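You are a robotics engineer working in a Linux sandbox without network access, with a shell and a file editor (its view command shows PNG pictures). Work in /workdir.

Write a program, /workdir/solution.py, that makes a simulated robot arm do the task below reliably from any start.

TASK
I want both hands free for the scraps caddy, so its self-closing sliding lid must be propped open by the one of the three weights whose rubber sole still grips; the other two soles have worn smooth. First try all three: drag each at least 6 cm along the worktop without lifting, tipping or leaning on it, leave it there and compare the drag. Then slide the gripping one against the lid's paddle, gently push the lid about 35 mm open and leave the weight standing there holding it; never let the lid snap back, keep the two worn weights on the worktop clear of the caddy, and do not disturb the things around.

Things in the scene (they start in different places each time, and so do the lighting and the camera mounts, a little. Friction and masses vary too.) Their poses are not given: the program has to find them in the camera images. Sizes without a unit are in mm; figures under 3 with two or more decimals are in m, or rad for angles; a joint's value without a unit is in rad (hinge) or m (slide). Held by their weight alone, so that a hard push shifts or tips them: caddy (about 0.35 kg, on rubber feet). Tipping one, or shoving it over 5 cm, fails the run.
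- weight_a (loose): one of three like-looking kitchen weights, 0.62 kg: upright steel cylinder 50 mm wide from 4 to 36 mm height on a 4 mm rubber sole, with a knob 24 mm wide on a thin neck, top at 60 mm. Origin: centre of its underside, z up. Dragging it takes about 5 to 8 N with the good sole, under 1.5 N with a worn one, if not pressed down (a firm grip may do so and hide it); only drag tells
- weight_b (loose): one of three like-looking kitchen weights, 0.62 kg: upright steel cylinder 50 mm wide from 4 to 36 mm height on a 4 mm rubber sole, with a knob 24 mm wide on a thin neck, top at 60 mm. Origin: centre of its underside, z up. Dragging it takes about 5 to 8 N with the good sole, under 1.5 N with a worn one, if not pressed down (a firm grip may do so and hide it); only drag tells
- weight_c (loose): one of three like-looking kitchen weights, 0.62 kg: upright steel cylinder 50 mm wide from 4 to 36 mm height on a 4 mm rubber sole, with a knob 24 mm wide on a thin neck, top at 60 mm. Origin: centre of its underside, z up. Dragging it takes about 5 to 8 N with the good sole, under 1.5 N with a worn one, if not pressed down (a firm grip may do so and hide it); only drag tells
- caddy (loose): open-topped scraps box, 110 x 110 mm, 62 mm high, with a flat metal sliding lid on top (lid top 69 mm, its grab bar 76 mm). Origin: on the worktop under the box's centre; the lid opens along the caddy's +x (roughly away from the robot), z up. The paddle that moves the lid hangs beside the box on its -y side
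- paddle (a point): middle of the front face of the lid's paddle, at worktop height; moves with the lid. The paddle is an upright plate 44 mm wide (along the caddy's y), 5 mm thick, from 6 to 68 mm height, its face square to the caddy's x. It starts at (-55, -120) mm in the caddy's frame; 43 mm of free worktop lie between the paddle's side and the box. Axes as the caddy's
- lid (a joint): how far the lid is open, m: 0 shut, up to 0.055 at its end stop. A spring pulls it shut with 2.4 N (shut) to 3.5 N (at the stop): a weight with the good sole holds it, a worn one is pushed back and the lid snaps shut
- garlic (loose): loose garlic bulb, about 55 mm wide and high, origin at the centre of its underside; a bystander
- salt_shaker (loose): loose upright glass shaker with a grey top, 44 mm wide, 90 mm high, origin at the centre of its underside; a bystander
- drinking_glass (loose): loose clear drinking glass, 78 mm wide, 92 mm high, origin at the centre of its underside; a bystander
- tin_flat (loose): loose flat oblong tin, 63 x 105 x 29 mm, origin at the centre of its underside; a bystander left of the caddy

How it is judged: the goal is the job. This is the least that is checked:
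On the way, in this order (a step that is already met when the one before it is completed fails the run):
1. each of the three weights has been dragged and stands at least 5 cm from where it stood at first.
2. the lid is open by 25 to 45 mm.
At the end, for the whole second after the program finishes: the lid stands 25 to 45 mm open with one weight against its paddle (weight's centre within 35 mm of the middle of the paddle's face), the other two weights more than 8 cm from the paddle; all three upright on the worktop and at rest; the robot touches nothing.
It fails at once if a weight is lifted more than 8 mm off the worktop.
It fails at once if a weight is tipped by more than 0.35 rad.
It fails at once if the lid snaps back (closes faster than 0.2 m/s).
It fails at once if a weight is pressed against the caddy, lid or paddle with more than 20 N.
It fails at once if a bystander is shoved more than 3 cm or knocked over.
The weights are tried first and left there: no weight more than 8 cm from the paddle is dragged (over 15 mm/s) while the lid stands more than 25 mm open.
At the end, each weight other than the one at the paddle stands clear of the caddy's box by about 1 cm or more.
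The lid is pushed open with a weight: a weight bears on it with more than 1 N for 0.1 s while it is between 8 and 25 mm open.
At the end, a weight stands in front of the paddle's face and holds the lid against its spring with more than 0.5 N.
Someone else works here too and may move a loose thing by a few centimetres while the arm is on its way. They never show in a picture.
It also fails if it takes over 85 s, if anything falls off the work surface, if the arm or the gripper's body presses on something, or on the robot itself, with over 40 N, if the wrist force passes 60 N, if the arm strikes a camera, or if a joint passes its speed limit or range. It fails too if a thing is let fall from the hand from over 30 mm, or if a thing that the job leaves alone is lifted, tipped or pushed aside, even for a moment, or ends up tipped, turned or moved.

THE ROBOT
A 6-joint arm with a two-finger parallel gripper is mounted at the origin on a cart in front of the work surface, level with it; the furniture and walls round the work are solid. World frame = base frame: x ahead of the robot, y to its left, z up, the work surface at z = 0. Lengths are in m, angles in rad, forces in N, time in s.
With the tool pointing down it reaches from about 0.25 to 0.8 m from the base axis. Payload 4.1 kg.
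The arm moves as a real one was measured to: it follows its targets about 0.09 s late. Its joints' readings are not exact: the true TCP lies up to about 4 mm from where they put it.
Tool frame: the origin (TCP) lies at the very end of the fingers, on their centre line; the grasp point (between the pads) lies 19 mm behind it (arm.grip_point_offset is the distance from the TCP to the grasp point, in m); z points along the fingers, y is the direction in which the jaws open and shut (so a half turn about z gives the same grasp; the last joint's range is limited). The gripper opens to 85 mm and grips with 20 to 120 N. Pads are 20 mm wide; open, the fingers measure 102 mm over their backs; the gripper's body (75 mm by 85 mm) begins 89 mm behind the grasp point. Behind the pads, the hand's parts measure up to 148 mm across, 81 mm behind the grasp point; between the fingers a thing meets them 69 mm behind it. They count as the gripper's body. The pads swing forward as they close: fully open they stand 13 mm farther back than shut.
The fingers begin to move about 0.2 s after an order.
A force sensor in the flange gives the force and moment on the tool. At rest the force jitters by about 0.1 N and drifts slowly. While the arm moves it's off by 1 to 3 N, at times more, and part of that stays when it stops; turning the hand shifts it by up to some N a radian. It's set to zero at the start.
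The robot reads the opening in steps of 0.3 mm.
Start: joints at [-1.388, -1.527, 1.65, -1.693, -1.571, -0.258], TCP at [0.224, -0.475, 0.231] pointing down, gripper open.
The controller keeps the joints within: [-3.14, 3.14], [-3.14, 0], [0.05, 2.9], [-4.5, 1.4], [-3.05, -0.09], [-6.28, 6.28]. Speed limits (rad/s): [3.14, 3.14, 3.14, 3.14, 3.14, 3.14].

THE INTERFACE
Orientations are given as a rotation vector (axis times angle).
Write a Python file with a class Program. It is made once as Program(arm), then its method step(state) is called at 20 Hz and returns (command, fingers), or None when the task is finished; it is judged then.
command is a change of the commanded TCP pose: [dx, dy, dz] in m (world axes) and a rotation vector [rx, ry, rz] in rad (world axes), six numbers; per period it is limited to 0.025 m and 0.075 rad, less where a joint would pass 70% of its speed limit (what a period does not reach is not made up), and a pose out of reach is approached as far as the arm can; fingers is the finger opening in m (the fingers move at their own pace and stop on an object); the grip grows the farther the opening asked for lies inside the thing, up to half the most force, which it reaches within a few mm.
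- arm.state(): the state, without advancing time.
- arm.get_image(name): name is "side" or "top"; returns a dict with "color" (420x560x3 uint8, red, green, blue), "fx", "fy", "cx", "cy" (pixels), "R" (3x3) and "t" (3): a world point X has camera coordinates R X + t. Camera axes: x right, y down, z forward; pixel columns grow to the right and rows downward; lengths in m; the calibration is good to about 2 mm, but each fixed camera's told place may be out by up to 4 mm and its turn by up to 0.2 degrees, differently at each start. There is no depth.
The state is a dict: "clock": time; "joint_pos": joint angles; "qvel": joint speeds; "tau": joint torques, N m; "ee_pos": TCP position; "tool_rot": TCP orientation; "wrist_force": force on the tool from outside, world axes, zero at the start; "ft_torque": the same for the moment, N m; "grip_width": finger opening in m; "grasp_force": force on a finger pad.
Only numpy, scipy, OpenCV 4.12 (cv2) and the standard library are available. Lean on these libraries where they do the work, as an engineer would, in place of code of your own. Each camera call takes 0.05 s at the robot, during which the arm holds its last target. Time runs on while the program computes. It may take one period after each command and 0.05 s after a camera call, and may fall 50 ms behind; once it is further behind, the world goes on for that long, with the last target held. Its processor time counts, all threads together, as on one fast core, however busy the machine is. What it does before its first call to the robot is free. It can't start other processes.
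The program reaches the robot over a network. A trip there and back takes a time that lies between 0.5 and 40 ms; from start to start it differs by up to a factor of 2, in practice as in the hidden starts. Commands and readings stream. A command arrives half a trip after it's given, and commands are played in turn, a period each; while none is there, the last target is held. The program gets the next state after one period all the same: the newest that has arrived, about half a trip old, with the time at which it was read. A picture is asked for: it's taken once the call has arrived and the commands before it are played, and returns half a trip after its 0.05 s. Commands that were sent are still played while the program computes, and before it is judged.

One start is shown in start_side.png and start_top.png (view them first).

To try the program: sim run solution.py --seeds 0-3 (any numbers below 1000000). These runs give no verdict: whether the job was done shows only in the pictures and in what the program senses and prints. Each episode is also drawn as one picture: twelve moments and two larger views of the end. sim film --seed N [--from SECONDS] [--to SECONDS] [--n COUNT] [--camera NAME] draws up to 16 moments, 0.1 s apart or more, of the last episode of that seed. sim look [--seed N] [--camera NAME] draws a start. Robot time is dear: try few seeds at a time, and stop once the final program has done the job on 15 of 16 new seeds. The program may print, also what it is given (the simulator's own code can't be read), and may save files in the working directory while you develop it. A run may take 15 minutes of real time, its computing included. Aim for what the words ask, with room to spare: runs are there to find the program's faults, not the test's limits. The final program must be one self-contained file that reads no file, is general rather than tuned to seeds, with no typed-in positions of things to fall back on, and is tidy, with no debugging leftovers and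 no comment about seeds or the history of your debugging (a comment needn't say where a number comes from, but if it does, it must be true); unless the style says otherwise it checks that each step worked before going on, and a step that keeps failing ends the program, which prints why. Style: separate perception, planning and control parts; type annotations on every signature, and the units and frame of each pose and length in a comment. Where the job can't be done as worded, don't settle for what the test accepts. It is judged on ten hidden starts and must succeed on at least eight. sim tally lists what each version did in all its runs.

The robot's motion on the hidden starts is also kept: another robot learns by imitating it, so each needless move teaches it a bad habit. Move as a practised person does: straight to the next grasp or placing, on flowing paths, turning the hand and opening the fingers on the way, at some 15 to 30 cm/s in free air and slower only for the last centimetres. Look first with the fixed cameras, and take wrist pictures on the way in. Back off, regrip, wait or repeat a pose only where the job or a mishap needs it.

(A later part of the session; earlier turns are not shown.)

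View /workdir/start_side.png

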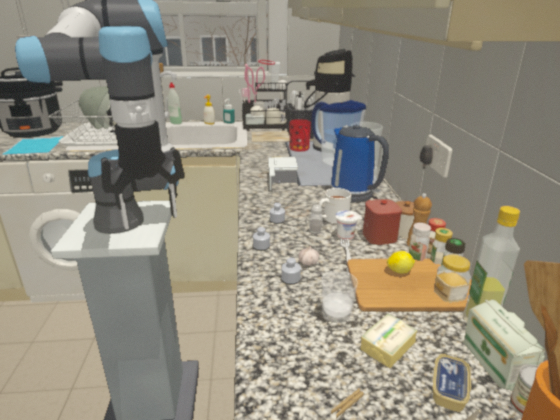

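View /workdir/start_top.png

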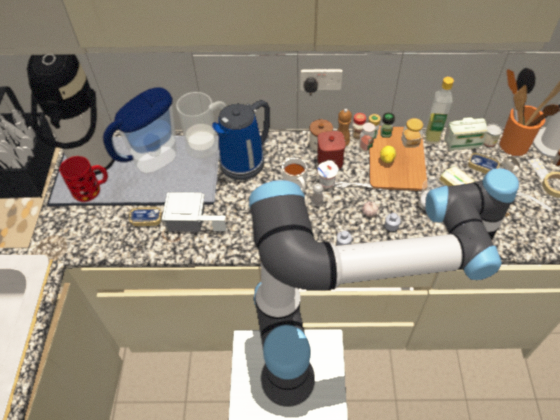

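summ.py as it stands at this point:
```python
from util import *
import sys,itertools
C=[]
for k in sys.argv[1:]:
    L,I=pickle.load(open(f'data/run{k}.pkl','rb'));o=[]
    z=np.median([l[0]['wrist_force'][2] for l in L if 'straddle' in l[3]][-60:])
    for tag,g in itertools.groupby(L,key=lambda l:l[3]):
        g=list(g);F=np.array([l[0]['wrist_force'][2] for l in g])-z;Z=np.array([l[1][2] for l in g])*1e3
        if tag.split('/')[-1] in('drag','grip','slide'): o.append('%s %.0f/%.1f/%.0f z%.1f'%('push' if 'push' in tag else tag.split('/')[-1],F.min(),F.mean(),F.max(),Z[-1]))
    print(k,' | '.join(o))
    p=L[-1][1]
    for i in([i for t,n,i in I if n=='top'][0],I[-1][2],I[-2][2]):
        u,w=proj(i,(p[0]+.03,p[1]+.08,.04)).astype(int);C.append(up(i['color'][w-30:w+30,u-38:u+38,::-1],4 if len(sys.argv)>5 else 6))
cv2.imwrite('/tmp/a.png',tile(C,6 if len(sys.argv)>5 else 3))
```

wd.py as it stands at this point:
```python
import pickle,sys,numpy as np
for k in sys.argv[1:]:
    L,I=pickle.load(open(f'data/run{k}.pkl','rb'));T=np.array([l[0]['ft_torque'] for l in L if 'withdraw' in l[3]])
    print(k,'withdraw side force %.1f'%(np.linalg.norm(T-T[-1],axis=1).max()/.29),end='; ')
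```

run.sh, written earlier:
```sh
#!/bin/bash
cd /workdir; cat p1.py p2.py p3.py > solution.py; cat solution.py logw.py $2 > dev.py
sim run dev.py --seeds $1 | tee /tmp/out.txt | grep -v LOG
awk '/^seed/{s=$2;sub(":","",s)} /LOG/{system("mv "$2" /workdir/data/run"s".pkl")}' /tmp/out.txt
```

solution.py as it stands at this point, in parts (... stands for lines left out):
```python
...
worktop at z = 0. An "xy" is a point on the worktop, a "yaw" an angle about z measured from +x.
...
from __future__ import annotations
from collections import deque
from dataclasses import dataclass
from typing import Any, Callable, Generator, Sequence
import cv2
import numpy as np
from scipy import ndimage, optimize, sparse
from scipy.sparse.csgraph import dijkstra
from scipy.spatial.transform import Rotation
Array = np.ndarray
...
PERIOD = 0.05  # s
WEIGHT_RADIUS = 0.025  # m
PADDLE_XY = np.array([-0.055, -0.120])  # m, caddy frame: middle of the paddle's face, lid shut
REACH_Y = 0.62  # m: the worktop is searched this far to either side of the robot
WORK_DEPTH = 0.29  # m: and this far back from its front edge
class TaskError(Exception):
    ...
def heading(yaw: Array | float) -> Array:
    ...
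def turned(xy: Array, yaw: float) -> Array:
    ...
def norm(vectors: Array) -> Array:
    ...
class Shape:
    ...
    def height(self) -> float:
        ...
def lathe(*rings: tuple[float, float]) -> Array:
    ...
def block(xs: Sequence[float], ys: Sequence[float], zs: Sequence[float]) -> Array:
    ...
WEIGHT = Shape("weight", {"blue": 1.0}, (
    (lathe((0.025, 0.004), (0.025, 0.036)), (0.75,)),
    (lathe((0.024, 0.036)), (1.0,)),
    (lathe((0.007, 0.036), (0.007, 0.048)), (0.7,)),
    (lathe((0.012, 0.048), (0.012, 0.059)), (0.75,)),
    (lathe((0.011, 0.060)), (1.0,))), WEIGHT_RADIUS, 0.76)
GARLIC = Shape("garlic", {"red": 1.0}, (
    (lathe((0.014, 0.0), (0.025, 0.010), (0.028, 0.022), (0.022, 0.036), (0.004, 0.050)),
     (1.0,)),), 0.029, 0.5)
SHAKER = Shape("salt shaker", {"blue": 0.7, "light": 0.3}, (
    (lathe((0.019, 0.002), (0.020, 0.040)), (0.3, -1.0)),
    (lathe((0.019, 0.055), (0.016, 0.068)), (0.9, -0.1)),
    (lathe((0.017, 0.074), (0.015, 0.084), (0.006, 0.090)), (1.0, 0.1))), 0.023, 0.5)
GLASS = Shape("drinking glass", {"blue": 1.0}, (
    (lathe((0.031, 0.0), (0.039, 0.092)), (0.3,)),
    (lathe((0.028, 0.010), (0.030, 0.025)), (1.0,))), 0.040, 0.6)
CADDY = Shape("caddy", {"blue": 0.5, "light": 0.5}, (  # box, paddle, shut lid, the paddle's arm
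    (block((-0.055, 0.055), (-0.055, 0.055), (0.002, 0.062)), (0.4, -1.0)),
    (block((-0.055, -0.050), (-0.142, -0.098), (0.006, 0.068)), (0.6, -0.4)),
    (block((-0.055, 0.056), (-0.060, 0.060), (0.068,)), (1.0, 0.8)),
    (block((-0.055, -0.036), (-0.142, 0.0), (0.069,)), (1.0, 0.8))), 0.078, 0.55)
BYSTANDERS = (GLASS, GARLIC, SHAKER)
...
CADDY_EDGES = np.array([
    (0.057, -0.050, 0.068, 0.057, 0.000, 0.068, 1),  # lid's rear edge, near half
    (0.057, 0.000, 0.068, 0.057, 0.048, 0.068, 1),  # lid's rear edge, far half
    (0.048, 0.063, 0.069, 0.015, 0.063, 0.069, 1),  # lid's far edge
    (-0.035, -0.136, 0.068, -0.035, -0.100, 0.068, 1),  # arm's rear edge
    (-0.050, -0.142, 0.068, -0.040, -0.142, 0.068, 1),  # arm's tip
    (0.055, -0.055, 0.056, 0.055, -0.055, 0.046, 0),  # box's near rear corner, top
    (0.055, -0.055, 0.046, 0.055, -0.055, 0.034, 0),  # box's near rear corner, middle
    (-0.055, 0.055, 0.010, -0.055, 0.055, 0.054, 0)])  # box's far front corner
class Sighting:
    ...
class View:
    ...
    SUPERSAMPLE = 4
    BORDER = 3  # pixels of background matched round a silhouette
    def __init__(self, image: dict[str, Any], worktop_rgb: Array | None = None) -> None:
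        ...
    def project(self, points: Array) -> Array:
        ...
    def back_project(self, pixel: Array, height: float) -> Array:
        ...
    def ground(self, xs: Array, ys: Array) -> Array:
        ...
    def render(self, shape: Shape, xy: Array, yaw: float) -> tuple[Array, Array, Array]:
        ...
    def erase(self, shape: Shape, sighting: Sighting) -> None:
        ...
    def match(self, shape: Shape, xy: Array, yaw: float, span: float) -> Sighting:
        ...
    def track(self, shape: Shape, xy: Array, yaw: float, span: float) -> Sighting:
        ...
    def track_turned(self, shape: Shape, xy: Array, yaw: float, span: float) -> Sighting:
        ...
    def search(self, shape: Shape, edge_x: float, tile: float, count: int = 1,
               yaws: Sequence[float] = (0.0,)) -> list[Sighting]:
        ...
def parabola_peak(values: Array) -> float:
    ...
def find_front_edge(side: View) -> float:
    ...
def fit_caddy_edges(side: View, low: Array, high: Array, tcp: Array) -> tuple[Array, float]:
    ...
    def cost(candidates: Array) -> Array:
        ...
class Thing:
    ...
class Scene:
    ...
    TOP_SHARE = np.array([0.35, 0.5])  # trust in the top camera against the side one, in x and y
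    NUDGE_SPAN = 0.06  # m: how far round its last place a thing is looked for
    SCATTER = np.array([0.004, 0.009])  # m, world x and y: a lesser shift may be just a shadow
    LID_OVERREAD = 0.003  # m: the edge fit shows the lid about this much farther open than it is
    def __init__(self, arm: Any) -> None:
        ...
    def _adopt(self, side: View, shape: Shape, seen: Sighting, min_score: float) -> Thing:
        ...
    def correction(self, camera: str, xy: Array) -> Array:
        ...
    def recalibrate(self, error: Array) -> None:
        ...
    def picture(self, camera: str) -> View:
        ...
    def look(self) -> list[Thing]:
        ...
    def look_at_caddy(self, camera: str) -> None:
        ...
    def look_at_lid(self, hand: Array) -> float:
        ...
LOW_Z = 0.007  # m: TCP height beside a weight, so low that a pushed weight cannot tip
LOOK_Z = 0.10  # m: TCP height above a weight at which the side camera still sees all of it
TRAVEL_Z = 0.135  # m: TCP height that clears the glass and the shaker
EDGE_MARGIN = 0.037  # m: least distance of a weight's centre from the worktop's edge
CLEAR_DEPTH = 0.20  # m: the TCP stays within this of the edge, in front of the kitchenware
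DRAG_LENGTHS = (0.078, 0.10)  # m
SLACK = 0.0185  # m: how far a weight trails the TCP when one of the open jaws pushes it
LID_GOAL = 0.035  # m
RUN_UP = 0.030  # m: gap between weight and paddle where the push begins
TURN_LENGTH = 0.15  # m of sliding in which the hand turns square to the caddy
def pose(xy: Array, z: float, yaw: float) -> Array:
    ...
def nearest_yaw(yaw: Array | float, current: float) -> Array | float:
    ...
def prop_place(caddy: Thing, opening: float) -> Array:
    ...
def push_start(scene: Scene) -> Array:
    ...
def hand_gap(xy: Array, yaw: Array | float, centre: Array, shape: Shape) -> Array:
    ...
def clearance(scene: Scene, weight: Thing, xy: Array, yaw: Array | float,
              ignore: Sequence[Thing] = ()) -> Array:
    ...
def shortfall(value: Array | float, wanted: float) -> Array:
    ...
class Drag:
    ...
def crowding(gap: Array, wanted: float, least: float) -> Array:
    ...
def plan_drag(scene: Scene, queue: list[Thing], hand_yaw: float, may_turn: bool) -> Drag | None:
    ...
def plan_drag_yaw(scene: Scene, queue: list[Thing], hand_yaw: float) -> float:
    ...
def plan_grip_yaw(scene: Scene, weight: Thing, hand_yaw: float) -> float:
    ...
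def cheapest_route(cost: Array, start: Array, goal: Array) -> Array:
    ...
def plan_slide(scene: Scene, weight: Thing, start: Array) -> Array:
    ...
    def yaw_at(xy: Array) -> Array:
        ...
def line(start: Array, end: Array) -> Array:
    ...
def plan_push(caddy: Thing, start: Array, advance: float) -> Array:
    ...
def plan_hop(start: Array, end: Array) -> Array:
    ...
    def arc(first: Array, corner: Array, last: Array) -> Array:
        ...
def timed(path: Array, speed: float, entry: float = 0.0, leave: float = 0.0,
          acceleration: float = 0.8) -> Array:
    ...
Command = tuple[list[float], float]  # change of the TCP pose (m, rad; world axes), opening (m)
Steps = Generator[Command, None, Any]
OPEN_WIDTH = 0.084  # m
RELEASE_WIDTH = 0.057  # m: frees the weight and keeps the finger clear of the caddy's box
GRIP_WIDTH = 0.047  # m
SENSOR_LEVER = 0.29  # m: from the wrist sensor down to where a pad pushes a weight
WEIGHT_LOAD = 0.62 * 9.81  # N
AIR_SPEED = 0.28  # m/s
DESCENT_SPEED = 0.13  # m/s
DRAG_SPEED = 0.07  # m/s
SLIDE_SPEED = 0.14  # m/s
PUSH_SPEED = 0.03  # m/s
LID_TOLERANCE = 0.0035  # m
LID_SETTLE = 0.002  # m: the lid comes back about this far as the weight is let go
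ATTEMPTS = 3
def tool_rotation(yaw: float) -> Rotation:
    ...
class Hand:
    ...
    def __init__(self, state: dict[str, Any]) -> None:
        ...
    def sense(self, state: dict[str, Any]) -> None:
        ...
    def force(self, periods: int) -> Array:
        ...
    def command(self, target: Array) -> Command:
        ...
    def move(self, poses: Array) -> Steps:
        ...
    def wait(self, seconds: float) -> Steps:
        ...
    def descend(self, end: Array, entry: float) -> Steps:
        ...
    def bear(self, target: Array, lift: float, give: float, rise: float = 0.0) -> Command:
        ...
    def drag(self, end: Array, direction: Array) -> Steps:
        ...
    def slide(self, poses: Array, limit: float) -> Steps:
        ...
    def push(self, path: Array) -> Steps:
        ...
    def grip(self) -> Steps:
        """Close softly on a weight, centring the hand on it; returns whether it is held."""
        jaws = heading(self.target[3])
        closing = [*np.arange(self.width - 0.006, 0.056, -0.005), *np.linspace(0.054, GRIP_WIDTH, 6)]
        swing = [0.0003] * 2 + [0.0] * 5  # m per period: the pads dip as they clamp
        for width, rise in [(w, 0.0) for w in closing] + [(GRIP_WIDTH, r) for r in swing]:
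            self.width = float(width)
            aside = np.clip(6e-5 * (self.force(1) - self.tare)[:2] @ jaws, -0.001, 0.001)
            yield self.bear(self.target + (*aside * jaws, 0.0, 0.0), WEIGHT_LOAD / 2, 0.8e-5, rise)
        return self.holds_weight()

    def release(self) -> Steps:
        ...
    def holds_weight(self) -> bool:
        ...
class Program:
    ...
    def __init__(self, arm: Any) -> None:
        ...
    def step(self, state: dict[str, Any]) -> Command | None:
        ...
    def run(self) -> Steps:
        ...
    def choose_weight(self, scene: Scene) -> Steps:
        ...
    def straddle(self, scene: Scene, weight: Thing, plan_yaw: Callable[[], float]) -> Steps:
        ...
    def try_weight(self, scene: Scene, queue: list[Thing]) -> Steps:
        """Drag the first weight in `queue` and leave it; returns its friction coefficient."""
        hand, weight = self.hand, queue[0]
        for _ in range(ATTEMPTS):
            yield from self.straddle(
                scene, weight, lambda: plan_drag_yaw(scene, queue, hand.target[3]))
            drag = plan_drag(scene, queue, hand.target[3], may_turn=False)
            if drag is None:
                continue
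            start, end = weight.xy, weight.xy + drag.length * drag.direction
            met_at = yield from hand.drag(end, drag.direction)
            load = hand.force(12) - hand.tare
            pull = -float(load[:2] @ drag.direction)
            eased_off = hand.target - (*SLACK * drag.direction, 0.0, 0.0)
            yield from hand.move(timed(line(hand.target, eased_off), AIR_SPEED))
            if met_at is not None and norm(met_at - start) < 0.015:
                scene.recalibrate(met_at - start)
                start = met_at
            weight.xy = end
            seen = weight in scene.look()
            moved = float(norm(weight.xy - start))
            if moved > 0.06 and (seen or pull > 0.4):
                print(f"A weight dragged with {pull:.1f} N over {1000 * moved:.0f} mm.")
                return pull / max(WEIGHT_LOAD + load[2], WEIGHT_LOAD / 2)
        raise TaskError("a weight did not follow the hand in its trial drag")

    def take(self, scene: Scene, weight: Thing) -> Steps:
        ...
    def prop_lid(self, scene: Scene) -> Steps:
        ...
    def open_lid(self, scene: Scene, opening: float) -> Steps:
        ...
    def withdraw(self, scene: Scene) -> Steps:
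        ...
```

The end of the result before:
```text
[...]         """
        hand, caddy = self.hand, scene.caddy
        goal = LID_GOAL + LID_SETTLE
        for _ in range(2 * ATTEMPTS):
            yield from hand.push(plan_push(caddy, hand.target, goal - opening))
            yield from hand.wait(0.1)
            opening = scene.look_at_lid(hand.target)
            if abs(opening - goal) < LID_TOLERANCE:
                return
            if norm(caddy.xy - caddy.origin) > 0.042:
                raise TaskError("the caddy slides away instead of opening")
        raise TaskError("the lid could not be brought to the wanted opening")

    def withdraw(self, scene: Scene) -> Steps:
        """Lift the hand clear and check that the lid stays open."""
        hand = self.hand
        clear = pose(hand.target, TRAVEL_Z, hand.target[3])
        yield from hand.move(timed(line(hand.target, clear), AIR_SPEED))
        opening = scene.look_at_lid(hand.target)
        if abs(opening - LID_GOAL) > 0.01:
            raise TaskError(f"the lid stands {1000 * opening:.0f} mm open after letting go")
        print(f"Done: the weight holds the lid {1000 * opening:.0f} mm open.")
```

```bash
cd /workdir; python3 - <<'E'
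s=open('p3.py').read()
s=s.replace("-0.005), *np.linspace(0.054, GRIP_WIDTH, 6)]","-0.005),\n                   *np.linspace(0.054, GRIP_WIDTH, 6)]  # m: one opening per period")
open('p3.py','w').write(s)
E
./run.sh 100-107 | grep -v drawn | sed 's/A weight dragged with//' ; md5sum solution.py; python3 summ.py {100..107}; python3 truth.py {100..107}; python3 wd.py {100..107}
```

View /tmp/a.png

```text
seed 100: ran (29.69 s, 0.38 s of it while the program computed)
  peaks (forces smoothed over 0.04 s; joint_speed as a share of its limit): {'wrist_N': 10.42, 'joint_speed': 0.39}
  printed:
      felt [2, 3]   5.9 look () MOVED weight [506, 31] [-6, -12]
     4.2 N over 62 mm.
      felt [0, 1]  2.2 N over 77 mm.
      felt [0, 1]  2.0 N over 77 mm.
      W [[501, 20], [506, -123], [499, -292]] B [[616, -499], [581, -278], [630, -116]] C [550, 310, 73] gap 59 edge 64
      c=1.71  23.9 lid 25.4 shift [-2, -11] 91 hand in caddy [30, 15]
      c=1.94  24.9 lid 33.0 shift [5, 1] -34 hand in caddy [40, 13]
      c=1.93  25.6 lid 37.6 shift [-1, -1] 8 hand in caddy [44, 15]
      c=1.94  26.1 lid 32.9 shift [-1, 0] 25 hand in caddy [42, 16]
      c=1.95  27.1 lid 33.2 shift [0, 0] -4 hand in caddy [42, 16]
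    Done: the weight holds the lid 33 mm open.
      c=1.94  28.3 lid 32.9 shift [0, 0] 4 hand in caddy [42, 16]
seed 101: ran (30.43 s, 0.33 s of it while the program computed)
  peaks (forces smoothed over 0.04 s; joint_speed as a share of its limit): {'wrist_N': 10.96, 'joint_speed': 0.34}
  printed:
      felt [0, 1]  2.1 N over 77 mm.
      felt [-1, -1]  4.7 N over 80 mm.
      felt [0, -2]  2.3 N over 80 mm.
      W [[544, 38], [504, -115], [512, -290]] B [[599, -492], [592, -276], [598, -123]] C [543, 336, 33] gap 37 edge 52
      c=1.73  24.7 lid 5.1 shift [7, -8] 151 hand in caddy [14, 17]
      c=1.97  26.3 lid 36.9 shift [2, 1] -17 hand in caddy [46, 15]
      c=1.94  26.9 lid 36.1 shift [0, 0] 8 hand in caddy [45, 15]
      c=1.95  27.8 lid 36.1 shift [0, 0] -1 hand in caddy [45, 15]
    Done: the weight holds the lid 36 mm open.
      c=1.94  29.0 lid 35.6 shift [0, 0] 1 hand in caddy [45, 15]
seed 102: ran (29.35 s, 0.36 s of it while the program computed)
  peaks (forces smoothed over 0.04 s; joint_speed as a share of its limit): {'wrist_N': 11.26, 'joint_speed': 0.31}; upsets: ['weight_a was moved 26 mm at 1.4 s']
  printed:
      2.6 look () MOVED weight [449, -370] [-24, 8]
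      felt [1, 1]  4.4 N over 77 mm.
      felt [-1, -1]  1.7 N over 80 mm.
      felt [-1, -2]  2.3 N over 80 mm.
      W [[507, -137], [450, -288], [510, 6]] B [[594, -516], [604, -272], [623, -124]] C [556, 310, -8] gap 58 edge 56
      c=1.42  23.9 lid 15.7 shift [1, -15] 114 hand in caddy [25, 21]
      c=1.57  25.2 lid 36.9 shift [-1, -3] 15 hand in caddy [46, 24]
      c=1.49  25.8 lid 35.5 shift [-1, 0] 16 hand in caddy [45, 25]
      c=1.48  26.7 lid 35.3 shift [0, 0] -1 hand in caddy [45, 24]
    Done: the weight holds the lid 35 mm open.
      c=1.48  27.9 lid 35.2 shift [0, 0] 1 hand in caddy [45, 25]
seed 103: ran (31.06 s, 0.35 s of it while the program computed)
  peaks (forces smoothed over 0.04 s; joint_speed as a share of its limit): {'wrist_N': 13.85, 'joint_speed': 0.46}; upsets: ['weight_a was moved 18 mm at 1.6 s']
  printed:
      2.7 look () MOVED weight [459, -171] [0, -17]
      felt [-5, -4]   5.9 look () MOVED weight [513, 29] [-1, -32]
     1.3 N over 69 mm.
      felt [1, 0]  2.0 N over 77 mm.
      felt [1, -11]  4.6 N over 89 mm.
      W [[481, -284], [513, -10], [532, -178]] B [[551, -496], [594, -266], [585, -95]] C [549, 272, 139] gap 30 edge 48
      c=2.04  23.3 lid 23.3 shift [1, 2] 57 hand in caddy [29, 1]
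      c=2.03  24.3 lid 38.0 shift [0, 0] 0 hand in caddy [43, 1]
      c=2.05  24.8 lid 27.7 shift [1, -4] 70 hand in caddy [35, 8]
      c=2.03  26.4 lid 33.4 shift [0, 3] 5 hand in caddy [42, 3]
      c=2.05  27.0 lid 38.4 shift [0, -2] 5 hand in caddy [46, 6]
      c=2.02  27.5 lid 35.7 shift [-1, -1] 27 hand in caddy [44, 7]
      c=2.02  28.4 lid 36.0 shift [0, -1] -3 hand in caddy [45, 8]
    Done: the weight holds the lid 36 mm open.
      c=2.03  29.6 lid 36.0 shift [0, -1] 1 hand in caddy [45, 9]
seed 104: ran (29.72 s, 0.34 s of it while the program computed)
  peaks (forces smoothed over 0.04 s; joint_speed as a share of its limit): {'wrist_N': 12.96, 'joint_speed': 0.28}
  printed:
      felt [0, 0]  4.5 N over 72 mm.
      felt [-1, -2]  2.2 N over 80 mm.
      felt [0, -2]  2.3 N over 80 mm.
      W [[523, 48], [507, -118], [515, -279]] B [[518, -498], [613, -276], [612, -125]] C [545, 297, -4] gap 61 edge 48
      c=1.51  24.3 lid 15.6 shift [4, -5] 119 hand in caddy [20, 12]
      c=1.68  25.6 lid 36.2 shift [0, 1] -5 hand in caddy [41, 11]
      c=1.68  26.2 lid 35.7 shift [0, 0] 1 hand in caddy [41, 11]
      c=1.69  27.0 lid 34.8 shift [1, 0] -1 hand in caddy [40, 10]
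    Done: the weight holds the lid 35 mm open.
      c=1.68  28.3 lid 35.2 shift [0, -1] 1 hand in caddy [41, 11]
seed 105: ran (28.66 s, 0.35 s of it while the program computed)
  peaks (forces smoothed over 0.04 s; joint_speed as a share of its limit): {'wrist_N': 10.76, 'joint_speed': 0.32}; upsets: ['weight_a was moved 29 mm at 1.8 s']
  printed:
      2.7 look () MOVED weight [474, -201] [23, 18]
      felt [-1, -1]  2.1 N over 80 mm.
      felt [0, -2]  2.0 N over 80 mm.
      felt [0, -2]  4.5 N over 80 mm.
      W [[505, -272], [507, -108], [532, 35]] B [[528, -489], [600, -279], [613, -110]] C [553, 282, 52] gap 27 edge 40
      c=1.73  23.2 lid 15.9 shift [1, -6] 108 hand in caddy [24, 12]
      c=1.89  24.5 lid 37.5 shift [2, 1] -28 hand in caddy [46, 10]
      c=1.88  25.1 lid 35.8 shift [0, -1] 20 hand in caddy [45, 12]
      c=1.89  26.0 lid 35.9 shift [0, 0] -1 hand in caddy [45, 12]
    Done: the weight holds the lid 36 mm open.
      c=1.89  27.2 lid 35.4 shift [0, 1] 1 hand in caddy [44, 12]
seed 106: ran (28.88 s, 0.39 s of it while the program computed)
  peaks (forces smoothed over 0.04 s; joint_speed as a share of its limit): {'wrist_N': 7.98, 'joint_speed': 0.4}
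  printed:
      felt [3, 5]  1.9 N over 72 mm.
      felt [0, 1]  2.3 N over 77 mm.
      felt [1, -1]  4.5 N over 80 mm.
      W [[514, -128], [504, 25], [461, -324]] B [[502, -488], [594, -274], [590, -126]] C [548, 280, 122] gap 25 edge 40
      c=1.64  23.4 lid 13.4 shift [5, -4] 92 hand in caddy [22, 9]
      c=1.62  24.8 lid 37.0 shift [-1, -3] 9 hand in caddy [46, 12]
      c=1.65  25.3 lid 35.1 shift [-1, -2] 31 hand in caddy [44, 15]
      c=1.75  26.2 lid 34.1 shift [0, 2] 4 hand in caddy [43, 14]
    Done: the weight holds the lid 34 mm open.
      c=1.75  27.4 lid 34.1 shift [0, 1] -2 hand in caddy [43, 13]
seed 107: ran (31.18 s, 0.36 s of it while the program computed)
  peaks (forces smoothed over 0.04 s; joint_speed as a share of its limit): {'wrist_N': 7.03, 'joint_speed': 0.31}
  printed:
      felt [2, 3]  1.6 N over 75 mm.
      felt [0, 1]  4.1 N over 77 mm.
      felt [0, 1]  2.0 N over 77 mm.
      W [[505, 40], [504, -287], [506, -133]] B [[607, -481], [589, -284], [626, -111]] C [543, 321, 4] gap 27 edge 40
      c=1.65  24.8 lid 5.2 shift [6, -5] 149 hand in caddy [14, 14]
      c=1.84  26.4 lid 32.6 shift [4, 3] -5 hand in caddy [42, 11]
      c=1.84  27.0 lid 37.5 shift [0, -1] 0 hand in caddy [46, 13]
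      c=1.78  27.6 lid 35.7 shift [-1, -1] 26 hand in caddy [45, 14]
      c=1.78  28.5 lid 35.3 shift [0, 1] 1 hand in caddy [44, 13]
    Done: the weight holds the lid 35 mm open.
      c=1.78  29.7 lid 35.6 shift [0, 0] -1 hand in caddy [45, 14]
8 run
9674d89f54d0ad6d2b995cc3cfc089cb  solution.py
100 drag -1/-0.1/1 z6.8 | drag -2/-0.3/1 z6.7 | drag -2/-0.4/1 z7.0 | grip -1/2.0/6 z8.3 | slide -4/-2.2/0 z8.6 | push -4/-2.4/1 z8.9 | push -6/-4.2/-3 z8.9 | push -5/-4.0/-2 z8.9
101 drag -2/-0.1/1 z6.9 | drag -1/0.2/2 z7.0 | drag -1/-0.0/1 z6.9 | grip -3/0.8/6 z8.2 | slide -5/-2.9/-0 z8.4 | push -6/-3.0/5 z8.5 | push -6/-3.5/-1 z8.6
102 drag -1/0.4/3 z6.9 | drag -2/-0.1/1 z7.2 | drag -1/0.3/2 z6.9 | grip -1/2.4/8 z8.4 | slide -4/-2.0/0 z8.7 | push -5/-2.6/3 z9.0 | push -6/-3.6/-2 z9.0
103 drag -1/0.1/1 z6.8 | drag -2/0.3/1 z6.6 | drag -1/0.0/2 z6.6 | grip -1/-0.1/3 z7.6 | slide -6/-1.9/1 z8.1 | push -4/-2.5/1 z8.3 | push -6/-3.9/-2 z8.3 | grip -0/2.3/6 z9.2 | push -1/2.7/10 z9.9 | push -3/-2.7/-0 z10.0
104 drag -1/0.1/3 z7.0 | drag -0/0.4/1 z6.9 | drag -1/0.3/1 z6.9 | grip -1/2.6/10 z8.4 | slide -3/-1.3/2 z9.0 | push -6/-2.4/11 z9.3 | push -6/-3.7/-1 z9.3
105 drag -1/-0.1/1 z6.6 | drag -1/-0.1/1 z7.1 | drag -1/-0.0/1 z6.9 | grip -0/0.1/3 z7.9 | slide -5/-2.3/1 z8.4 | push -5/-2.7/6 z8.7 | push -6/-4.1/-2 z8.6
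106 drag -2/-0.4/1 z6.8 | drag -2/-0.2/1 z6.9 | drag -1/-0.0/1 z6.6 | grip -2/-0.5/3 z7.5 | slide -5/-1.9/-0 z8.1 | push -4/-2.6/3 z8.2 | push -5/-3.5/-2 z8.2
107 drag -2/-0.5/0 z6.8 | drag -1/-0.4/0 z6.8 | drag -1/-0.1/1 z7.1 | grip -1/-0.6/2 z8.0 | slide -6/-2.6/0 z8.3 | push -5/-3.2/2 z8.4 | push -5/-3.6/-1 z8.5 | push -5/-4.3/-2 z8.5
100 top gap 30.5 yaw 0.073->0.181 release move 0.0
101 top gap 30.0 yaw 0.033->0.184 release move 0.2
102 top gap 32.0 yaw -0.008->0.098 release move 0.2
103 top gap 16.0 yaw 0.139->0.334 release move 0.2
104 top gap 30.5 yaw -0.004->0.142 release move -0.2
105 top gap 31.0 yaw 0.052->0.150 release move 0.4
106 top gap 54.0 yaw 0.122->0.254 release move 0.0
107 top gap 33.0 yaw 0.004->0.151 release move 0.2
100 withdraw side force 0.2; 101 withdraw side force 0.3; 102 withdraw side force 0.1; 103 withdraw side force 0.2; 104 withdraw side force 0.2; 105 withdraw side force 0.3; 106 withdraw side force 0.2; 107 withdraw side force 0.3;
```

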